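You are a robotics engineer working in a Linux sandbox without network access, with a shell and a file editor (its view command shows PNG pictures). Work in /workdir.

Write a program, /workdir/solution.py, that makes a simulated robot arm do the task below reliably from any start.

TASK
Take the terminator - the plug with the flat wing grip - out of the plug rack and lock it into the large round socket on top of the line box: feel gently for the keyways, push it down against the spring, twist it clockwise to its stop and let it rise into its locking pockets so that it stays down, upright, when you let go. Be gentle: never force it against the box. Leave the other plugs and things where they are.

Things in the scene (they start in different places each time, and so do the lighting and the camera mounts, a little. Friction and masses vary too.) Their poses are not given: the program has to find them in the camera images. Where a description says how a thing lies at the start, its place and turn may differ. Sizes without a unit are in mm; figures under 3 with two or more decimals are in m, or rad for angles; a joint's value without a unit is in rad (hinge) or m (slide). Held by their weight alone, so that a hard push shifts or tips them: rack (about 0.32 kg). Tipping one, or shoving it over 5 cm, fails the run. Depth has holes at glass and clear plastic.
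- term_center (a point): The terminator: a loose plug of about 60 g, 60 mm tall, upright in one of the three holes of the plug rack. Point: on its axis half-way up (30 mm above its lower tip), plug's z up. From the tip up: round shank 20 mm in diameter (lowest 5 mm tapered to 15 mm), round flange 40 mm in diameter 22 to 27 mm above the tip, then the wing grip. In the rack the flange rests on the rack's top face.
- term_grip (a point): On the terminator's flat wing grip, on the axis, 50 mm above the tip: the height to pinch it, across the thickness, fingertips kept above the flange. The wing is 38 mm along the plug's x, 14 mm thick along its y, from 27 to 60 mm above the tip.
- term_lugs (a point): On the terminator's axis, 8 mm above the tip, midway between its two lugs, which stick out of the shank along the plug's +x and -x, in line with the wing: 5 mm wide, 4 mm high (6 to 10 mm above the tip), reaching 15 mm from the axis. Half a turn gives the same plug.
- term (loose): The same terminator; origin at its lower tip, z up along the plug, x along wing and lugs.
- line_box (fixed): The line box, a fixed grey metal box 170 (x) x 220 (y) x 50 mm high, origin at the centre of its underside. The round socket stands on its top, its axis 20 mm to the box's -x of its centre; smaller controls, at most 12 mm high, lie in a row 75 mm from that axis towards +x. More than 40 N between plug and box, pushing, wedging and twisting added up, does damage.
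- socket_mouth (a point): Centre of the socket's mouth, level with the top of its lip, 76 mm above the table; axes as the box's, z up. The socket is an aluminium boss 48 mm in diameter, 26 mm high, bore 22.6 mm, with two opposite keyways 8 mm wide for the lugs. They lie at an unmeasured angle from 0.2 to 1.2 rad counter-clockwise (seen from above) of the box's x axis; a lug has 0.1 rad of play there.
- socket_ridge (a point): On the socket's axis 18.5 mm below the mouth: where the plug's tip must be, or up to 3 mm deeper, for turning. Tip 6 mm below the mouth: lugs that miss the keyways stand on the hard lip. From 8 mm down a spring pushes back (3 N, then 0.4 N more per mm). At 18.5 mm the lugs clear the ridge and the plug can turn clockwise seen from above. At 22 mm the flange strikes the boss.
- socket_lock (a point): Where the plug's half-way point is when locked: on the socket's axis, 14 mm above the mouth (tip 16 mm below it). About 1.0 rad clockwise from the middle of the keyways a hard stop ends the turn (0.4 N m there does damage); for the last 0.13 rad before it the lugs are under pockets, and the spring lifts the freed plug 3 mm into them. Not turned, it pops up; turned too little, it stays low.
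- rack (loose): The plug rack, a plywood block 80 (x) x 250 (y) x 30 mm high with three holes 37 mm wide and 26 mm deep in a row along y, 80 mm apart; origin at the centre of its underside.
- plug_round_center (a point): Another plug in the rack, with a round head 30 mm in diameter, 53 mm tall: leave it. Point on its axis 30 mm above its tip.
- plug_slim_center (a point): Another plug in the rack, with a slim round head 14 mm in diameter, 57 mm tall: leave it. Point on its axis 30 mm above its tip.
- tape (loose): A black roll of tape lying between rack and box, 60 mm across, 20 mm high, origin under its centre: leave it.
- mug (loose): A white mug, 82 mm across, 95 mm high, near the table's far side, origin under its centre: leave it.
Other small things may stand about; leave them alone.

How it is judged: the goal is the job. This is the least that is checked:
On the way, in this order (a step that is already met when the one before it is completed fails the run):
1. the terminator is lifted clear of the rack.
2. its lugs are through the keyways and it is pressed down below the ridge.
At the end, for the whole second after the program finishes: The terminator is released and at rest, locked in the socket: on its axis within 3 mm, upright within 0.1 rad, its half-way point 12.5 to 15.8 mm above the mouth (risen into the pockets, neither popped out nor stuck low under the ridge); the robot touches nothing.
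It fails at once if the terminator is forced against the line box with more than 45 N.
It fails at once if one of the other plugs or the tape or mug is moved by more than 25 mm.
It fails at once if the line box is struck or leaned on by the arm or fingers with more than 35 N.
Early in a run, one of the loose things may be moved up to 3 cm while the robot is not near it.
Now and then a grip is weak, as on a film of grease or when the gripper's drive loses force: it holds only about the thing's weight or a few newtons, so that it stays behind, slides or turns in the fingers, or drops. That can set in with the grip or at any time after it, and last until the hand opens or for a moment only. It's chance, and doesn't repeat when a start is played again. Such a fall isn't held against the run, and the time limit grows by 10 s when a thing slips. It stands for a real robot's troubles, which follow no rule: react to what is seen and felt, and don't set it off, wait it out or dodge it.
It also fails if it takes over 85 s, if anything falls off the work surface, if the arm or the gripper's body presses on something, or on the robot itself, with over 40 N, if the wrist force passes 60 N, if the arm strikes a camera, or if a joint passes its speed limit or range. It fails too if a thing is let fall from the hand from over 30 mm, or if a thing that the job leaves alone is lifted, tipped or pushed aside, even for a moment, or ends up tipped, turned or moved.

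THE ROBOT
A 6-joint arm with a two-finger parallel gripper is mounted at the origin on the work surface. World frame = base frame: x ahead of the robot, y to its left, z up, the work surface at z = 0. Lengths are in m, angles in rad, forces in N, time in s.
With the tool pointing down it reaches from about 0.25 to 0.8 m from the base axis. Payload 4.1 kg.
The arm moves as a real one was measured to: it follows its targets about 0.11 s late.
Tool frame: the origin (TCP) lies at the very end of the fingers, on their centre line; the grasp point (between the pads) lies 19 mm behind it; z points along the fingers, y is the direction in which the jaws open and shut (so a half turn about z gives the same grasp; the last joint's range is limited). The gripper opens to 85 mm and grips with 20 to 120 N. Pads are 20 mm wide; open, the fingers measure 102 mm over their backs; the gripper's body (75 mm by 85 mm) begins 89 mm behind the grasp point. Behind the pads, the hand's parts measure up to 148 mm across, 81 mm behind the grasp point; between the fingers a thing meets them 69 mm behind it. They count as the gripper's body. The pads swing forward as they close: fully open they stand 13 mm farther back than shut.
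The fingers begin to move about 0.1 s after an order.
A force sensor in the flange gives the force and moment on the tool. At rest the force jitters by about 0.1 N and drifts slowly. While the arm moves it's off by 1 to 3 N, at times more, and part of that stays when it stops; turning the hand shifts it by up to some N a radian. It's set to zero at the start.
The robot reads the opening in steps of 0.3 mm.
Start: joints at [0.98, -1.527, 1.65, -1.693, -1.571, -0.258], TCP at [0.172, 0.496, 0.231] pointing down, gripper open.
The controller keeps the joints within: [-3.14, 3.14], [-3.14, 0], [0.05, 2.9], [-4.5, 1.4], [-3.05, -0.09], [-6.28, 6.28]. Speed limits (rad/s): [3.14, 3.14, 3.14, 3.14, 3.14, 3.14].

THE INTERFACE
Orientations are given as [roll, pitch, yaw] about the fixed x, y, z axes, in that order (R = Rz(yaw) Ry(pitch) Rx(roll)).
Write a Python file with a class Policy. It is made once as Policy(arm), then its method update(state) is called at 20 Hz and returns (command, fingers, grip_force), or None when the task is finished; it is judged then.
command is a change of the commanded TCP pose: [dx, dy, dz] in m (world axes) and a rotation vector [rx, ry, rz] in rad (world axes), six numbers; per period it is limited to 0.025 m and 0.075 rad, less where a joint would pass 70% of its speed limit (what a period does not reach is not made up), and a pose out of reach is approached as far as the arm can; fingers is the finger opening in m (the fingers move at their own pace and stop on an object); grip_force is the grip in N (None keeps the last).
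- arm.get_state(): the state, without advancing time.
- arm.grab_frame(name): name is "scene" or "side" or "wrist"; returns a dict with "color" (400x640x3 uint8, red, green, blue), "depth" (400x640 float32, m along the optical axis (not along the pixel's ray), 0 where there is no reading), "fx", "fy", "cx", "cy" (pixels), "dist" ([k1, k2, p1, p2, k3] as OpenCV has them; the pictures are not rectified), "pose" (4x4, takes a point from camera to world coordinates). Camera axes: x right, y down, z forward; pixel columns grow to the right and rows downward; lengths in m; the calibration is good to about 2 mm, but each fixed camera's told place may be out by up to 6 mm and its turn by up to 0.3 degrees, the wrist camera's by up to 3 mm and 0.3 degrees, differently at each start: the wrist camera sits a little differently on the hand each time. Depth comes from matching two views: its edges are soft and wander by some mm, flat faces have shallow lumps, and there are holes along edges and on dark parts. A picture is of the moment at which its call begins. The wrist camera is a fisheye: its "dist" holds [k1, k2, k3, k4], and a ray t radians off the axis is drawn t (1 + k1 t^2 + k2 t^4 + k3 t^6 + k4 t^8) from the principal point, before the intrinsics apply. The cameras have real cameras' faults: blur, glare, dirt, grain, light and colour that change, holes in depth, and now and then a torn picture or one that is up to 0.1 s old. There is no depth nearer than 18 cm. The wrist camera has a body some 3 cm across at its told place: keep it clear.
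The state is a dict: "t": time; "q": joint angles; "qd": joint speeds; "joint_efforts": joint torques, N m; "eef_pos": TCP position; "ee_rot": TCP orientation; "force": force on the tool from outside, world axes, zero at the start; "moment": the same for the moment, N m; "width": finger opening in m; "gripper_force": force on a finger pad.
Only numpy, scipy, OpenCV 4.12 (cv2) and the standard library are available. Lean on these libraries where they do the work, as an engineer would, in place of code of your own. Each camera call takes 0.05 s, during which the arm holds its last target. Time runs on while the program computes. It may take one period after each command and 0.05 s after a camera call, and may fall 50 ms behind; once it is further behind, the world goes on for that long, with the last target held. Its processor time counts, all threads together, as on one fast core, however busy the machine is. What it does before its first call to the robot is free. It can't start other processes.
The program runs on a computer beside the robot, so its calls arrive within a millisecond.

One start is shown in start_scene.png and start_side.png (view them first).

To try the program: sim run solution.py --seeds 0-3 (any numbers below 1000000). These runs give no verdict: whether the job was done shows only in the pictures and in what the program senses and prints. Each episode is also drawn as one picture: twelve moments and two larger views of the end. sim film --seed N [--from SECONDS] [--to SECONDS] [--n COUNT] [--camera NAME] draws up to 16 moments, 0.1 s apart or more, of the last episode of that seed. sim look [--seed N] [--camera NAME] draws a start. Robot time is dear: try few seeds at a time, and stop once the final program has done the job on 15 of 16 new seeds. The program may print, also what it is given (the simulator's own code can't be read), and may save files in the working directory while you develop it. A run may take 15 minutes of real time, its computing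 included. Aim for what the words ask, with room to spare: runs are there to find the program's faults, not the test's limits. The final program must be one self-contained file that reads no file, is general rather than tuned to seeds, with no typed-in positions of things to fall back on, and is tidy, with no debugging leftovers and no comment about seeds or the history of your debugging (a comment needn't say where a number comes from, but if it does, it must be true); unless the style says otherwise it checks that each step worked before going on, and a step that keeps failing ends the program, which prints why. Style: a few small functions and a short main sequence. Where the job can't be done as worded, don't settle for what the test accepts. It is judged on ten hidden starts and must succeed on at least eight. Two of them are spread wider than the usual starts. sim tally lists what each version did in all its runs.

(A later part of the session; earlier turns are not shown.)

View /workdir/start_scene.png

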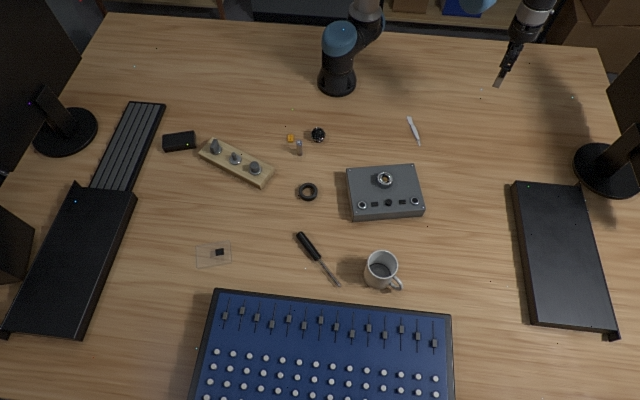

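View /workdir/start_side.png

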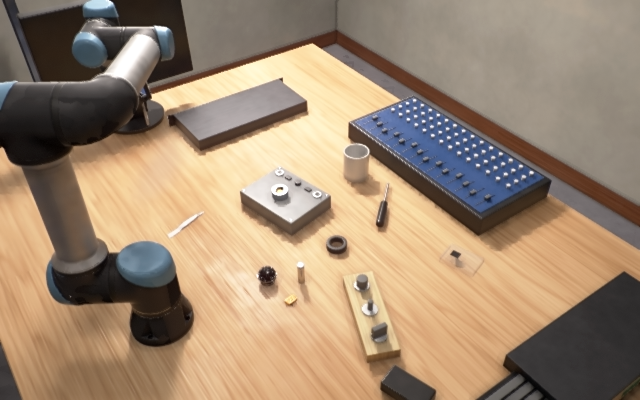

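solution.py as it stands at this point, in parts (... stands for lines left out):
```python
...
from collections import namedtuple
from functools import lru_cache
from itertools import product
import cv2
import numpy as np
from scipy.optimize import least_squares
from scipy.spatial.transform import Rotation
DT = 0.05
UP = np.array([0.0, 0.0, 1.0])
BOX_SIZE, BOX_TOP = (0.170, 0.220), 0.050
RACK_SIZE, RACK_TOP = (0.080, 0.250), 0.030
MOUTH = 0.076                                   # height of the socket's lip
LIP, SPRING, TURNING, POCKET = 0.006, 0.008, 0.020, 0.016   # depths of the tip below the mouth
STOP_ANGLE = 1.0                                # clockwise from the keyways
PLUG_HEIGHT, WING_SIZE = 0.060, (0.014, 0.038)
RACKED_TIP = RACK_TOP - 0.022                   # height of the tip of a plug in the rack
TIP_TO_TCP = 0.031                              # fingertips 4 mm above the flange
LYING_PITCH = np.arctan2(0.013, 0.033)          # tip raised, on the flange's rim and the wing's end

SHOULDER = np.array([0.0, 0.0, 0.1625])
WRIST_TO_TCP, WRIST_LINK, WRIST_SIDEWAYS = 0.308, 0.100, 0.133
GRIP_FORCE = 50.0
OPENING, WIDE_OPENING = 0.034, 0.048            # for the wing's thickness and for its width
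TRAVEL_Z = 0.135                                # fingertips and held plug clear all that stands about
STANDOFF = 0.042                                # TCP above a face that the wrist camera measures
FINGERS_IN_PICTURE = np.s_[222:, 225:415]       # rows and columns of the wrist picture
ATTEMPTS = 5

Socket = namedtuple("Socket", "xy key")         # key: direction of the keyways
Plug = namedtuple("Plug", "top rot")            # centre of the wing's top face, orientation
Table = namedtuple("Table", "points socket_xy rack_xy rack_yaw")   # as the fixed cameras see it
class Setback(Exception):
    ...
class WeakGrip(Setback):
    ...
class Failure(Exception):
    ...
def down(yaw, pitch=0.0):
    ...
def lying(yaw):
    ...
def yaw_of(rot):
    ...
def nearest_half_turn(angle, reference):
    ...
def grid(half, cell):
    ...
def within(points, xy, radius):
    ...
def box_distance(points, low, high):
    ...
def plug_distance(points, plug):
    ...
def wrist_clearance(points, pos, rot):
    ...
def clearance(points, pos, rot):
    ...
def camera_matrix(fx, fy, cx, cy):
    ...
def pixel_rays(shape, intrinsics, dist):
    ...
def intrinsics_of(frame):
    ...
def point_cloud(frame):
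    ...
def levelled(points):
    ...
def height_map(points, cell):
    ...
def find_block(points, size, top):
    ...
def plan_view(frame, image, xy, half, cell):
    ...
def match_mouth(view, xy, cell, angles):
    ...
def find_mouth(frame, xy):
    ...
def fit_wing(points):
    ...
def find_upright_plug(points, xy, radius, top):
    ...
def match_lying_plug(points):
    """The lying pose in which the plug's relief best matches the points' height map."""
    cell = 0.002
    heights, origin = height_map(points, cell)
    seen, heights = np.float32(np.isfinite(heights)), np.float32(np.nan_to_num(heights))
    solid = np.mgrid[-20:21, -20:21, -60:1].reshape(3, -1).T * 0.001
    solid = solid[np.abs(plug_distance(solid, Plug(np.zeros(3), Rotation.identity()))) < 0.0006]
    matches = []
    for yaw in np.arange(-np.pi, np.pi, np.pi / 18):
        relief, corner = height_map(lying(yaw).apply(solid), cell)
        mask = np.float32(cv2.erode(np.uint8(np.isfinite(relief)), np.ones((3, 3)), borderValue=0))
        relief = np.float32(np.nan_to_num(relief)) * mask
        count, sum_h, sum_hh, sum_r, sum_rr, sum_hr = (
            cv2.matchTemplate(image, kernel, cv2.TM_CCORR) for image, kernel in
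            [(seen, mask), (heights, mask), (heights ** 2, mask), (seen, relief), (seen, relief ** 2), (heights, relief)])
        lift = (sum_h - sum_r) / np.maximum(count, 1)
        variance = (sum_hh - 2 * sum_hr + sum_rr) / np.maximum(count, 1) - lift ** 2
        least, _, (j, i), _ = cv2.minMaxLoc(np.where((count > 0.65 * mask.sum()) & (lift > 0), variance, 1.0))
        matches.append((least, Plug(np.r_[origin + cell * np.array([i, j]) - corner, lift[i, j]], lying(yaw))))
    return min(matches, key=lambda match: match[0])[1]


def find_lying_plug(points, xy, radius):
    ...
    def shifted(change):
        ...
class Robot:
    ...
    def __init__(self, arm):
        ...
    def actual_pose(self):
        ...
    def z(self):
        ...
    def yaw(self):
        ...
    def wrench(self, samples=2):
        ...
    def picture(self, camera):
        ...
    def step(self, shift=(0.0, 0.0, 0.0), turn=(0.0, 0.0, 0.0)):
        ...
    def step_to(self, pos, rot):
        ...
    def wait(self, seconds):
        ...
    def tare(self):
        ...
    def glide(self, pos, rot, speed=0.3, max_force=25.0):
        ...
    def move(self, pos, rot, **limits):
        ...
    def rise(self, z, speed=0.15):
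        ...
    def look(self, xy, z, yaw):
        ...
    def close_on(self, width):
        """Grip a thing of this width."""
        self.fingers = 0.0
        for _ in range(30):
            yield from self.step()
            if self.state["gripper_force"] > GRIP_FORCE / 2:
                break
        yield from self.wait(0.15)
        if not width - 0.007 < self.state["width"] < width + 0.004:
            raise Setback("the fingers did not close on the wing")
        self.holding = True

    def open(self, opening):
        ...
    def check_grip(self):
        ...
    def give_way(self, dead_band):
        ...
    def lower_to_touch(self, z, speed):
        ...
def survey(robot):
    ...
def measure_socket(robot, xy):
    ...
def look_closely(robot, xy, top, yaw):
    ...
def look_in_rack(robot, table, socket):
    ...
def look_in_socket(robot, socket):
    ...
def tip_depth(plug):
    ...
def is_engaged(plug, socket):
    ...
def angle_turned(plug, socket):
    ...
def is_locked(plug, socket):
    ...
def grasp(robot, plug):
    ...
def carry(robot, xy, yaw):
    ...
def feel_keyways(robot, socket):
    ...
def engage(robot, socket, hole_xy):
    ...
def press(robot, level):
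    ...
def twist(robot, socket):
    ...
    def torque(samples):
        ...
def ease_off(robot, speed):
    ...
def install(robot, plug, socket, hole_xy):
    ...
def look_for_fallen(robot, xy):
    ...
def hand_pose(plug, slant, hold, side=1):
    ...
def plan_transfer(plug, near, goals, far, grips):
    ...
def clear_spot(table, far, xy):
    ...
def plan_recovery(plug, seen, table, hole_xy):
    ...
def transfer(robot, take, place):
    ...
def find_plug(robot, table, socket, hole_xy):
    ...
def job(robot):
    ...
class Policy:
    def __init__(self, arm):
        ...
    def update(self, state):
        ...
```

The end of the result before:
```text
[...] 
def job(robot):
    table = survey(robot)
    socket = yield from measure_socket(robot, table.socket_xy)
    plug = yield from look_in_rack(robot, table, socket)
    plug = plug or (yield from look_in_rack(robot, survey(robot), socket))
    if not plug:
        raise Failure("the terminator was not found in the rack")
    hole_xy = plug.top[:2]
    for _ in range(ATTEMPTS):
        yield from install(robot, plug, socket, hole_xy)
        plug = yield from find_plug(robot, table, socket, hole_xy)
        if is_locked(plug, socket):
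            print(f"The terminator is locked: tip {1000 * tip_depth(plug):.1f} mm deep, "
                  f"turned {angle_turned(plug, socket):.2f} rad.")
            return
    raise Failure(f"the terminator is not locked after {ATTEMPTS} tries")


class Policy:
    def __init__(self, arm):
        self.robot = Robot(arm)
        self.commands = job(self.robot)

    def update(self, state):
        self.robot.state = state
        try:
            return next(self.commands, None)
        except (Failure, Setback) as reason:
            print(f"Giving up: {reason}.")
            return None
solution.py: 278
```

```bash
cd /workdir; python3 - <<'E'
s=open('solution.py').read()
def rep(a,b):
    global s
    assert s.count(a)==1,a
    s=s.replace(a,b)
rep('''did not close on the wing")
''','''did not close on the wing")
        self.check_grip()
''')
rep('''            [(seen, mask), (heights, mask), (heights ** 2, mask), (seen, relief), (seen, relief ** 2), (heights, relief)])
''','''            [(seen, mask), (heights, mask), (heights ** 2, mask),
             (seen, relief), (seen, relief ** 2), (heights, relief)])
''')
rep('''        count, sum_h,''','''        # Variance of (heights - relief) over the seen cells, whatever height the plug lies at.
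        count, sum_h,''')
rep("0.308, 0.100, 0.133\n","0.308, 0.100, 0.133   # the arm's wrist links\n")
rep("0.1625])\n","0.1625])         # centre of the arm's second joint\n")
open('solution.py','w').write(s)
E
sed -n 300,470p solution.py; md5sum solution.py; sim run solution.py --seeds 100-107
```

```text
        near = points[np.abs(plug_distance(points, plug)) < reach]
        if len(near) < 800:
            return None
        plug = shifted(least_squares(lambda change: plug_distance(near[::4], shifted(change)), np.zeros(6),
                                     loss="soft_l1", f_scale=0.001, x_scale=0.001, max_nfev=20).x)
    distance = np.abs(plug_distance(points, plug))
    return plug if np.mean(distance[distance < 0.005] < 0.0012) > 0.75 else None


# ---------------------------------------------------------------- the arm

class Robot:
    """Keeps the commanded pose and the sensor's zero, and offers basic motions."""

    def __init__(self, arm):
        self.arm = arm
        self.state = arm.get_state()
        self.pos, self.rot = self.actual_pose()
        self.fingers = OPENING
        self.holding = False
        self.wrenches = [np.zeros(6)]
        self.zero = np.zeros(6)
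        self.camera_error = np.zeros(3)         # in the tool frame
        pose = arm.grab_frame("wrist")["pose"]
        self.camera_offset = self.rot.inv().apply(pose[:3, 3] - self.pos)

    def actual_pose(self):
        return np.array(self.state["eef_pos"]), Rotation.from_euler("xyz", self.state["ee_rot"])

    @property
    def z(self):
        return self.state["eef_pos"][2]

    @property
    def yaw(self):
        return self.state["ee_rot"][2]

    def wrench(self, samples=2):
        """Force and moment since the last tare, averaged over the latest samples."""
        return np.mean(self.wrenches[-samples:], axis=0) - self.zero

    def picture(self, camera):
        """The median of three frames, which removes a torn one and some grain."""
        frames = [self.arm.grab_frame(camera) for _ in range(3)]
        frame = dict(frames[-1], pose=np.array(frames[-1]["pose"]))
        for key in ("color", "depth"):
            a, b, c = (f[key] for f in frames)
            frame[key] = np.maximum(np.minimum(a, b), np.minimum(np.maximum(a, b), c))
        if camera == "wrist":
            frame["depth"][FINGERS_IN_PICTURE] = 0.0
            frame["pose"][:3, 3] -= self.rot.apply(self.camera_error)
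        return frame

    def step(self, shift=(0.0, 0.0, 0.0), turn=(0.0, 0.0, 0.0)):
        self.pos = self.pos + shift
        self.rot = Rotation.from_rotvec(turn) * self.rot
        yield np.r_[shift, turn], self.fingers, GRIP_FORCE
        self.wrenches.append(np.r_[self.state["force"], self.state["moment"]])
        if self.holding and self.state["width"] < 0.005:
            self.holding = False
            raise Setback("the plug slipped out of the fingers")

    def step_to(self, pos, rot):
        yield from self.step(pos - self.pos, (rot * self.rot.inv()).as_rotvec())

    def wait(self, seconds):
        for _ in range(round(seconds / DT)):
            yield from self.step()

    def tare(self):
        yield from self.wait(0.25)
        self.zero = np.mean(self.wrenches[-5:], axis=0)

    def glide(self, pos, rot, speed=0.3, max_force=25.0):
        """Straight, smooth motion at this mean speed; backs off if it meets something."""
        # Going by Euler angles keeps the yaw within half a turn, and so the last joint in its range.
        first, last = ((r * down(0.0)).as_euler("xyz") for r in (self.rot, rot))
        length = np.linalg.norm(pos - self.pos)
        seconds = max(length / speed, np.linalg.norm(last - first) / 0.9, np.sqrt(length / 0.3), 0.2)
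        u = np.linspace(0.0, 1.0, int(seconds / DT) + 2)[:, None]
        u = 3 * u ** 2 - 2 * u ** 3
        places = self.pos + u * (pos - self.pos)
        turns = Rotation.from_euler("xyz", first + u * (last - first)) * down(0.0)
        start = self.wrench()[:3]
        for k in range(1, len(u)):
            yield from self.step_to(places[k], turns[k])
            if np.linalg.norm(self.wrench(1)[:3] - start) > max_force:
                for back in range(k - 1, max(k - 8, -1), -1):
                    yield from self.step_to(places[back], turns[back])
                raise Setback("the hand met something on its way")

    def move(self, pos, rot, **limits):
        """Glide through free space, come to rest and check the arrival."""
        for _ in range(3):
            yield from self.glide(pos, rot, **limits)
            yield from self.wait(0.35)
            actual_pos, actual_rot = self.actual_pose()
            if np.linalg.norm(actual_pos - pos) < 0.001 and (actual_rot * rot.inv()).magnitude() < 0.01:
                return
            self.pos, self.rot = actual_pos, actual_rot
        raise Failure(f"the arm cannot reach {np.round(pos, 3)}")

    def rise(self, z, speed=0.15):
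        if self.pos[2] < z - 0.001:
            yield from self.glide(np.r_[self.pos[:2], z], self.rot, speed)

    def look(self, xy, z, yaw):
        """A wrist picture taken with the camera above xy and the TCP at height z."""
        yield from self.move(np.r_[xy - down(yaw).apply(self.camera_offset)[:2], z], down(yaw))
        return self.picture("wrist")

    def close_on(self, width):
        """Grip a thing of this width."""
        self.fingers = 0.0
        for _ in range(30):
            yield from self.step()
            if self.state["gripper_force"] > GRIP_FORCE / 2:
                break
        yield from self.wait(0.15)
        if not width - 0.007 < self.state["width"] < width + 0.004:
            raise Setback("the fingers did not close on the wing")
        self.check_grip()
        self.holding = True

    def open(self, opening):
        self.holding, self.fingers = False, opening
        for _ in range(30):
            yield from self.step()
            if self.state["width"] > opening - 0.003:
                return
        raise Failure("the fingers do not open")

    def check_grip(self):
        """For use while the plug stands on something, where it can be let go and taken anew."""
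        if self.state["gripper_force"] < GRIP_FORCE / 3:
            raise WeakGrip("the grip has gone weak")

    def give_way(self, dead_band):
        """One period's sideways shift that eases a sideways force beyond the dead band."""
        force = self.wrench()[:3] * (1, 1, 0)
        size = np.linalg.norm(force)
        return force / max(size, 1e-6) * np.clip(0.0004 * (size - dead_band), 0.0, 0.003) * DT

    def lower_to_touch(self, z, speed):
        """Descend until the held plug stands on something (True) or the TCP is at height z (False)."""
        pressed = 0
        while self.pos[2] > z and pressed < 10:
            force = self.wrench(1)[2]
            pressed = pressed + 1 if force > 2.5 else 0
            rate = 0.00025 * (force - 5.0) if pressed else -speed
            yield from self.step(self.give_way(2.0) + rate * DT * UP)
        return pressed > 0


# ---------------------------------------------------------------- steps of the job

def survey(robot):
    """Rough places of the socket and the rack, from a fixed camera."""
    for camera in ("scene", "side", "scene"):
        points = levelled(point_cloud(robot.picture(camera)))
        box, rack = find_block(points, BOX_SIZE, BOX_TOP), find_block(points, RACK_SIZE, RACK_TOP)
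        if box and rack:
            middle = within(points, box[0], 0.055)
            boss = middle[middle[:, 2] > np.median(middle[:, 2]) + 0.014]
            if len(boss) > 20:
                return Table(points[points[:, 2] < 0.15], boss[:, :2].mean(axis=0), *rack)
    raise Failure("line box and rack were not found in the fixed cameras' pictures")


def measure_socket(robot, xy):
    """See the socket from two sides: the mean is its place, the difference the camera's error."""
ec5c5018e4c8bbe314230686cc53077d  solution.py
seed 100: ran (42.68 s, 1.18 s of it while the program computed)
  peaks (forces smoothed over 0.04 s; joint_speed as a share of its limit): {'wrist_N': 7.52, 'joint_speed': 0.45}
  printed:
    The terminator is locked: tip 15.6 mm deep, turned 1.01 rad.
seed 101: ran (40.11 s, 1.16 s of it while the program computed)
  peaks (forces smoothed over 0.04 s; joint_speed as a share of its limit): {'wrist_N': 6.91, 'joint_speed': 0.69}
  printed:
    The terminator is locked: tip 15.0 mm deep, turned 1.01 rad.
seed 102: ran (43.18 s, 1.18 s of it while the program computed)
  peaks (forces smoothed over 0.04 s; joint_speed as a share of its limit): {'wrist_N': 7.18, 'joint_speed': 0.51}
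  printed:
    The terminator is locked: tip 15.6 mm deep, turned 0.98 rad.
seed 103: ran (40.78 s, 1.18 s of it while the program computed)
  peaks (forces smoothed over 0.04 s; joint_speed as a share of its limit): {'wrist_N': 6.96, 'joint_speed': 0.62}
  printed:
    The terminator is locked: tip 15.3 mm deep, turned 1.01 rad.
seed 104: ran (41.29 s, 1.14 s of it while the program computed)
  peaks (forces smoothed over 0.04 s; joint_speed as a share of its limit): {'wrist_N': 7.13, 'joint_speed': 0.47}
  printed:
    The terminator is locked: tip 15.5 mm deep, turned 0.99 rad.
seed 105: ran (41.48 s, 1.13 s of it while the program computed)
  peaks (forces smoothed over 0.04 s; joint_speed as a share of its limit): {'wrist_N': 6.87, 'joint_speed': 0.57}
  printed:
    The terminator is locked: tip 15.6 mm deep, turned 1.02 rad.
seed 106: ran (40.68 s, 1.18 s of it while the program computed)
  peaks (forces smoothed over 0.04 s; joint_speed as a share of its limit): {'wrist_N': 7.03, 'joint_speed': 0.65}
  printed:
    The terminator is locked: tip 15.0 mm deep, turned 1.00 rad.
seed 107: ran (52.64 s, 1.14 s of it while the program computed)
  peaks (forces smoothed over 0.04 s; joint_speed as a share of its limit): {'wrist_N': 7.4, 'joint_speed': 0.54}
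  printed:
    At 31.7 s the turn was blocked after 0.19 rad.
    The terminator is locked: tip 15.5 mm deep, turned 1.03 rad.
seed 100 drawn, picture: /workdir/pics/film_46_100.png
seed 101 drawn, picture: /workdir/pics/film_46_101.png
seed 102 drawn, picture: /workdir/pics/film_46_102.png
seed 103 drawn, picture: /workdir/pics/film_46_103.png
seed 104 drawn, picture: /workdir/pics/film_46_104.png
seed 105 drawn, picture: /workdir/pics/film_46_105.png
seed 106 drawn, picture: /workdir/pics/film_46_106.png
seed 107 drawn, picture: /workdir/pics/film_46_107.png
8 run
```

```bash
cd /workdir; sim run solution.py --seeds 108-115; sim film --seed 107 --from 24 --to 38 --n 12 --camera wrist; python3 -c "
import cv2,glob,numpy as np
I=[]
for s in range(100,116):
    im=cv2.imread(glob.glob(f'pics/film_*_{s}.png')[0]);a=im[675:,:];w=a[40:230,200:400];sd=cv2.resize(a[120:450,700:1200],(288,190))
    t=np.hstack([w,sd]);cv2.putText(t,str(s),(2,16),0,.6,(0,255,255),2);I.append(t)
I+=[I[0]*0]*2
cv2.imwrite('m.png',np.vstack([np.hstack(I[i:i+3]) for i in range(0,18,3)]))"; ls pics/part*107*
```

View /workdir/m.png

```text
seed 108: ran (43.19 s, 1.14 s of it while the program computed)
  peaks (forces smoothed over 0.04 s; joint_speed as a share of its limit): {'wrist_N': 7.0, 'joint_speed': 0.5}
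  printed:
    The terminator is locked: tip 15.5 mm deep, turned 1.02 rad.
seed 109: ran (41.3 s, 1.15 s of it while the program computed)
  peaks (forces smoothed over 0.04 s; joint_speed as a share of its limit): {'wrist_N': 7.14, 'joint_speed': 0.66}
  printed:
    The terminator is locked: tip 15.4 mm deep, turned 0.98 rad.
seed 110: ran (40.93 s, 1.13 s of it while the program computed)
  peaks (forces smoothed over 0.04 s; joint_speed as a share of its limit): {'wrist_N': 6.97, 'joint_speed': 0.65}
  printed:
    The terminator is locked: tip 15.3 mm deep, turned 1.02 rad.
seed 111: ran (42.61 s, 1.16 s of it while the program computed)
  peaks (forces smoothed over 0.04 s; joint_speed as a share of its limit): {'wrist_N': 8.58, 'joint_speed': 0.57}
  printed:
    The terminator is locked: tip 15.5 mm deep, turned 1.03 rad.
seed 112: ran (41.48 s, 1.12 s of it while the program computed)
  peaks (forces smoothed over 0.04 s; joint_speed as a share of its limit): {'wrist_N': 6.93, 'joint_speed': 0.47}
  printed:
    The terminator is locked: tip 15.3 mm deep, turned 0.99 rad.
seed 113: ran (41.38 s, 1.13 s of it while the program computed)
  peaks (forces smoothed over 0.04 s; joint_speed as a share of its limit): {'wrist_N': 6.96, 'joint_speed': 0.53}
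  printed:
    The terminator is locked: tip 15.5 mm deep, turned 1.01 rad.
seed 114: ran (40.0 s, 1.1 s of it while the program computed)
  peaks (forces smoothed over 0.04 s; joint_speed as a share of its limit): {'wrist_N': 6.87, 'joint_speed': 0.66}
  printed:
    The terminator is locked: tip 15.1 mm deep, turned 1.02 rad.
seed 115: ran (40.83 s, 1.12 s of it while the program computed)
  peaks (forces smoothed over 0.04 s; joint_speed as a share of its limit): {'wrist_N': 7.23, 'joint_speed': 0.69}
  printed:
    The terminator is locked: tip 15.2 mm deep, turned 1.02 rad.
seed 108 drawn, picture: /workdir/pics/film_54_108.png
seed 109 drawn, picture: /workdir/pics/film_54_109.png
seed 110 drawn, picture: /workdir/pics/film_54_110.png
seed 111 drawn, picture: /workdir/pics/film_54_111.png
seed 112 drawn, picture: /workdir/pics/film_54_112.png
seed 113 drawn, picture: /workdir/pics/film_54_113.png
seed 114 drawn, picture: /workdir/pics/film_54_114.png
seed 115 drawn, picture: /workdir/pics/film_54_115.png
8 run
picture: /workdir/pics/part_2_107.png
pics/part_2_107.png
```

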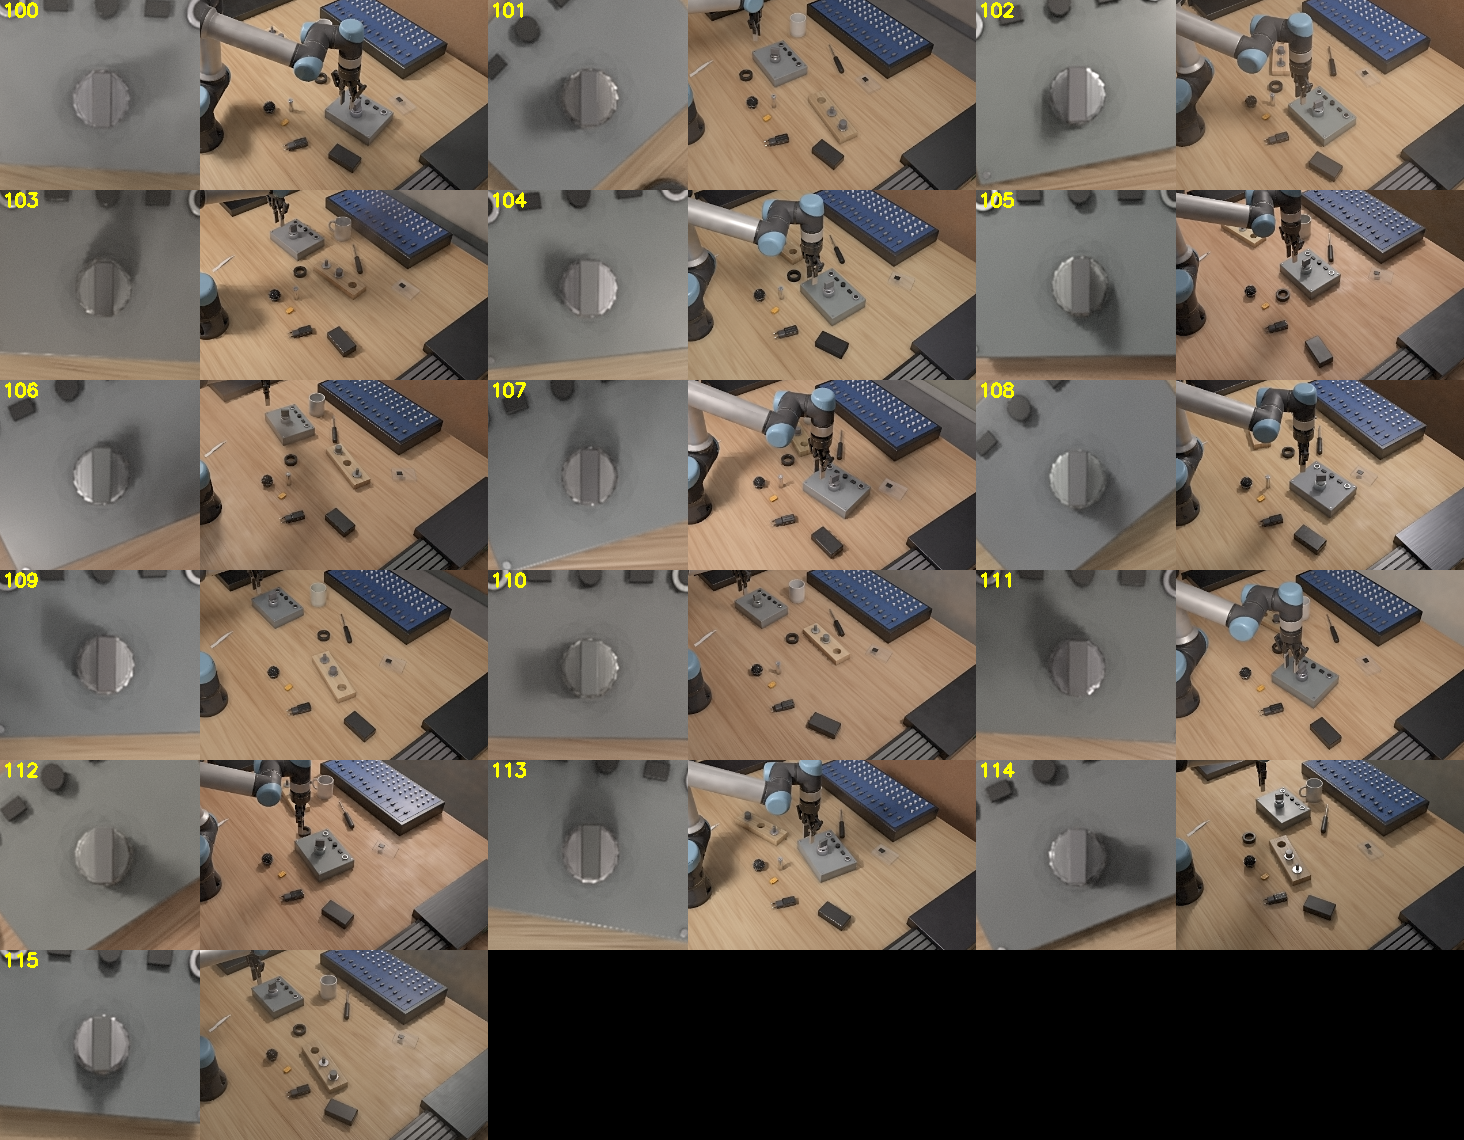

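View /workdir/pics/part_2_107.png

```bash
cd /workdir; sim tally; md5sum solution.py; wc -l solution.py; mkdir -p dev; for f in *.py; do [ $f = solution.py ] || mv $f dev/; done; mv d m.png m2.png p0.png p1.png dev/; rm -rf __pycache__; ls
```

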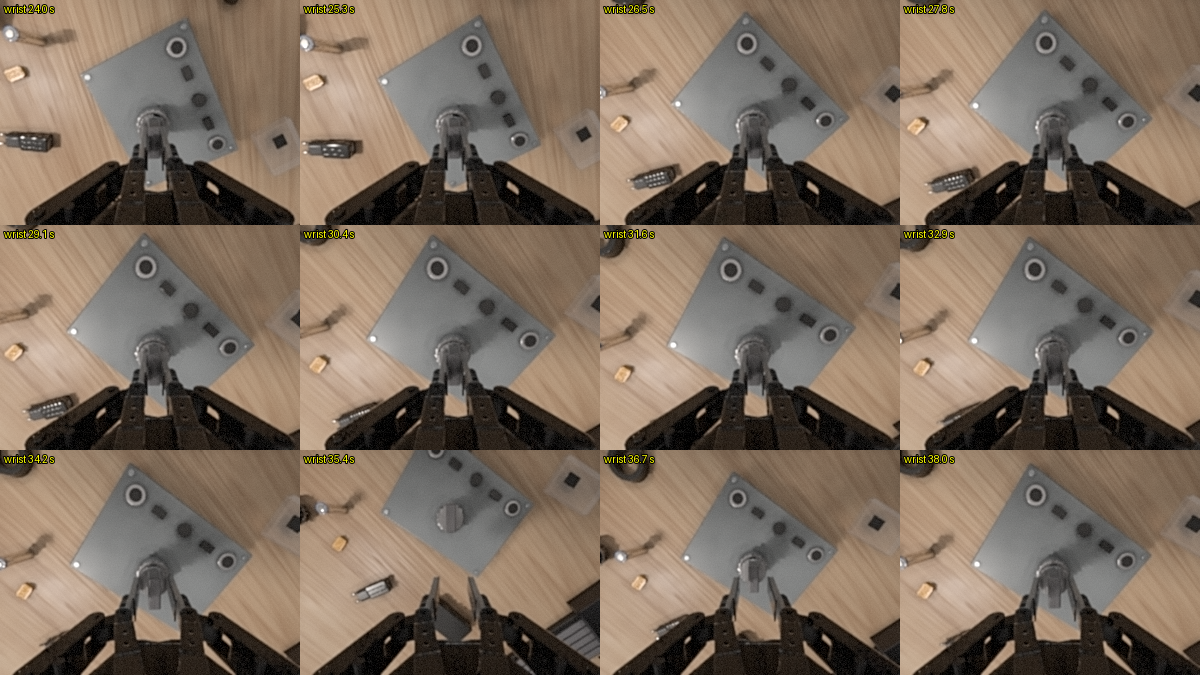

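```text
version 1, cap0.py: 4 runs, on seeds 0-3; peak wrist force 0 N, highest fall 0 mm, largest shift of a thing to be left alone 0 mm
version 2, cap1.py: 4 runs, on seeds 3-6; peak wrist force 2 N, highest fall 0 mm, largest shift of a thing to be left alone 0 mm
version 3, cap2.py: 2 runs, on seeds 5-6; peak wrist force 7 N, highest fall 0 mm, largest shift of a thing to be left alone 0 mm
version 4, dbg.py: 6 runs, on seeds 10-15; peak wrist force 10 N, highest fall 0 mm, largest shift of a thing to be left alone 0 mm
version 5, drop.py: 8 runs, on seeds 20-27; peak wrist force 6 N, highest fall 85 mm, largest shift of a thing to be left alone 6 mm
version 6, drop.py: 6 runs, on seeds 30-35; peak wrist force 10 N, highest fall 78 mm, largest shift of a thing to be left alone 22 mm
version 7, drop.py: 3 runs, on seeds 35-37; peak wrist force 7 N, highest fall 78 mm, largest shift of a thing to be left alone 0 mm
version 8, fa.py: 1 runs, on seeds 40; peak wrist force 8 N, highest fall 0 mm, largest shift of a thing to be left alone 0 mm
version 9, fb.py: 1 runs, on seeds 41; peak wrist force 9 N, highest fall 0 mm, largest shift of a thing to be left alone 0 mm
version 10, drop.py: 3 runs, on seeds 36-38; peak wrist force 9 N, highest fall 68 mm, largest shift of a thing to be left alone 0 mm
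version 11, solution.py as it stands: 16 runs, on seeds 100-115; peak wrist force 9 N, highest fall 0 mm, largest shift of a thing to be left alone 0 mm
ec5c5018e4c8bbe314230686cc53077d  solution.py
786 solution.py
dev
pics
solution.py
start_scene.png
start_side.png
```

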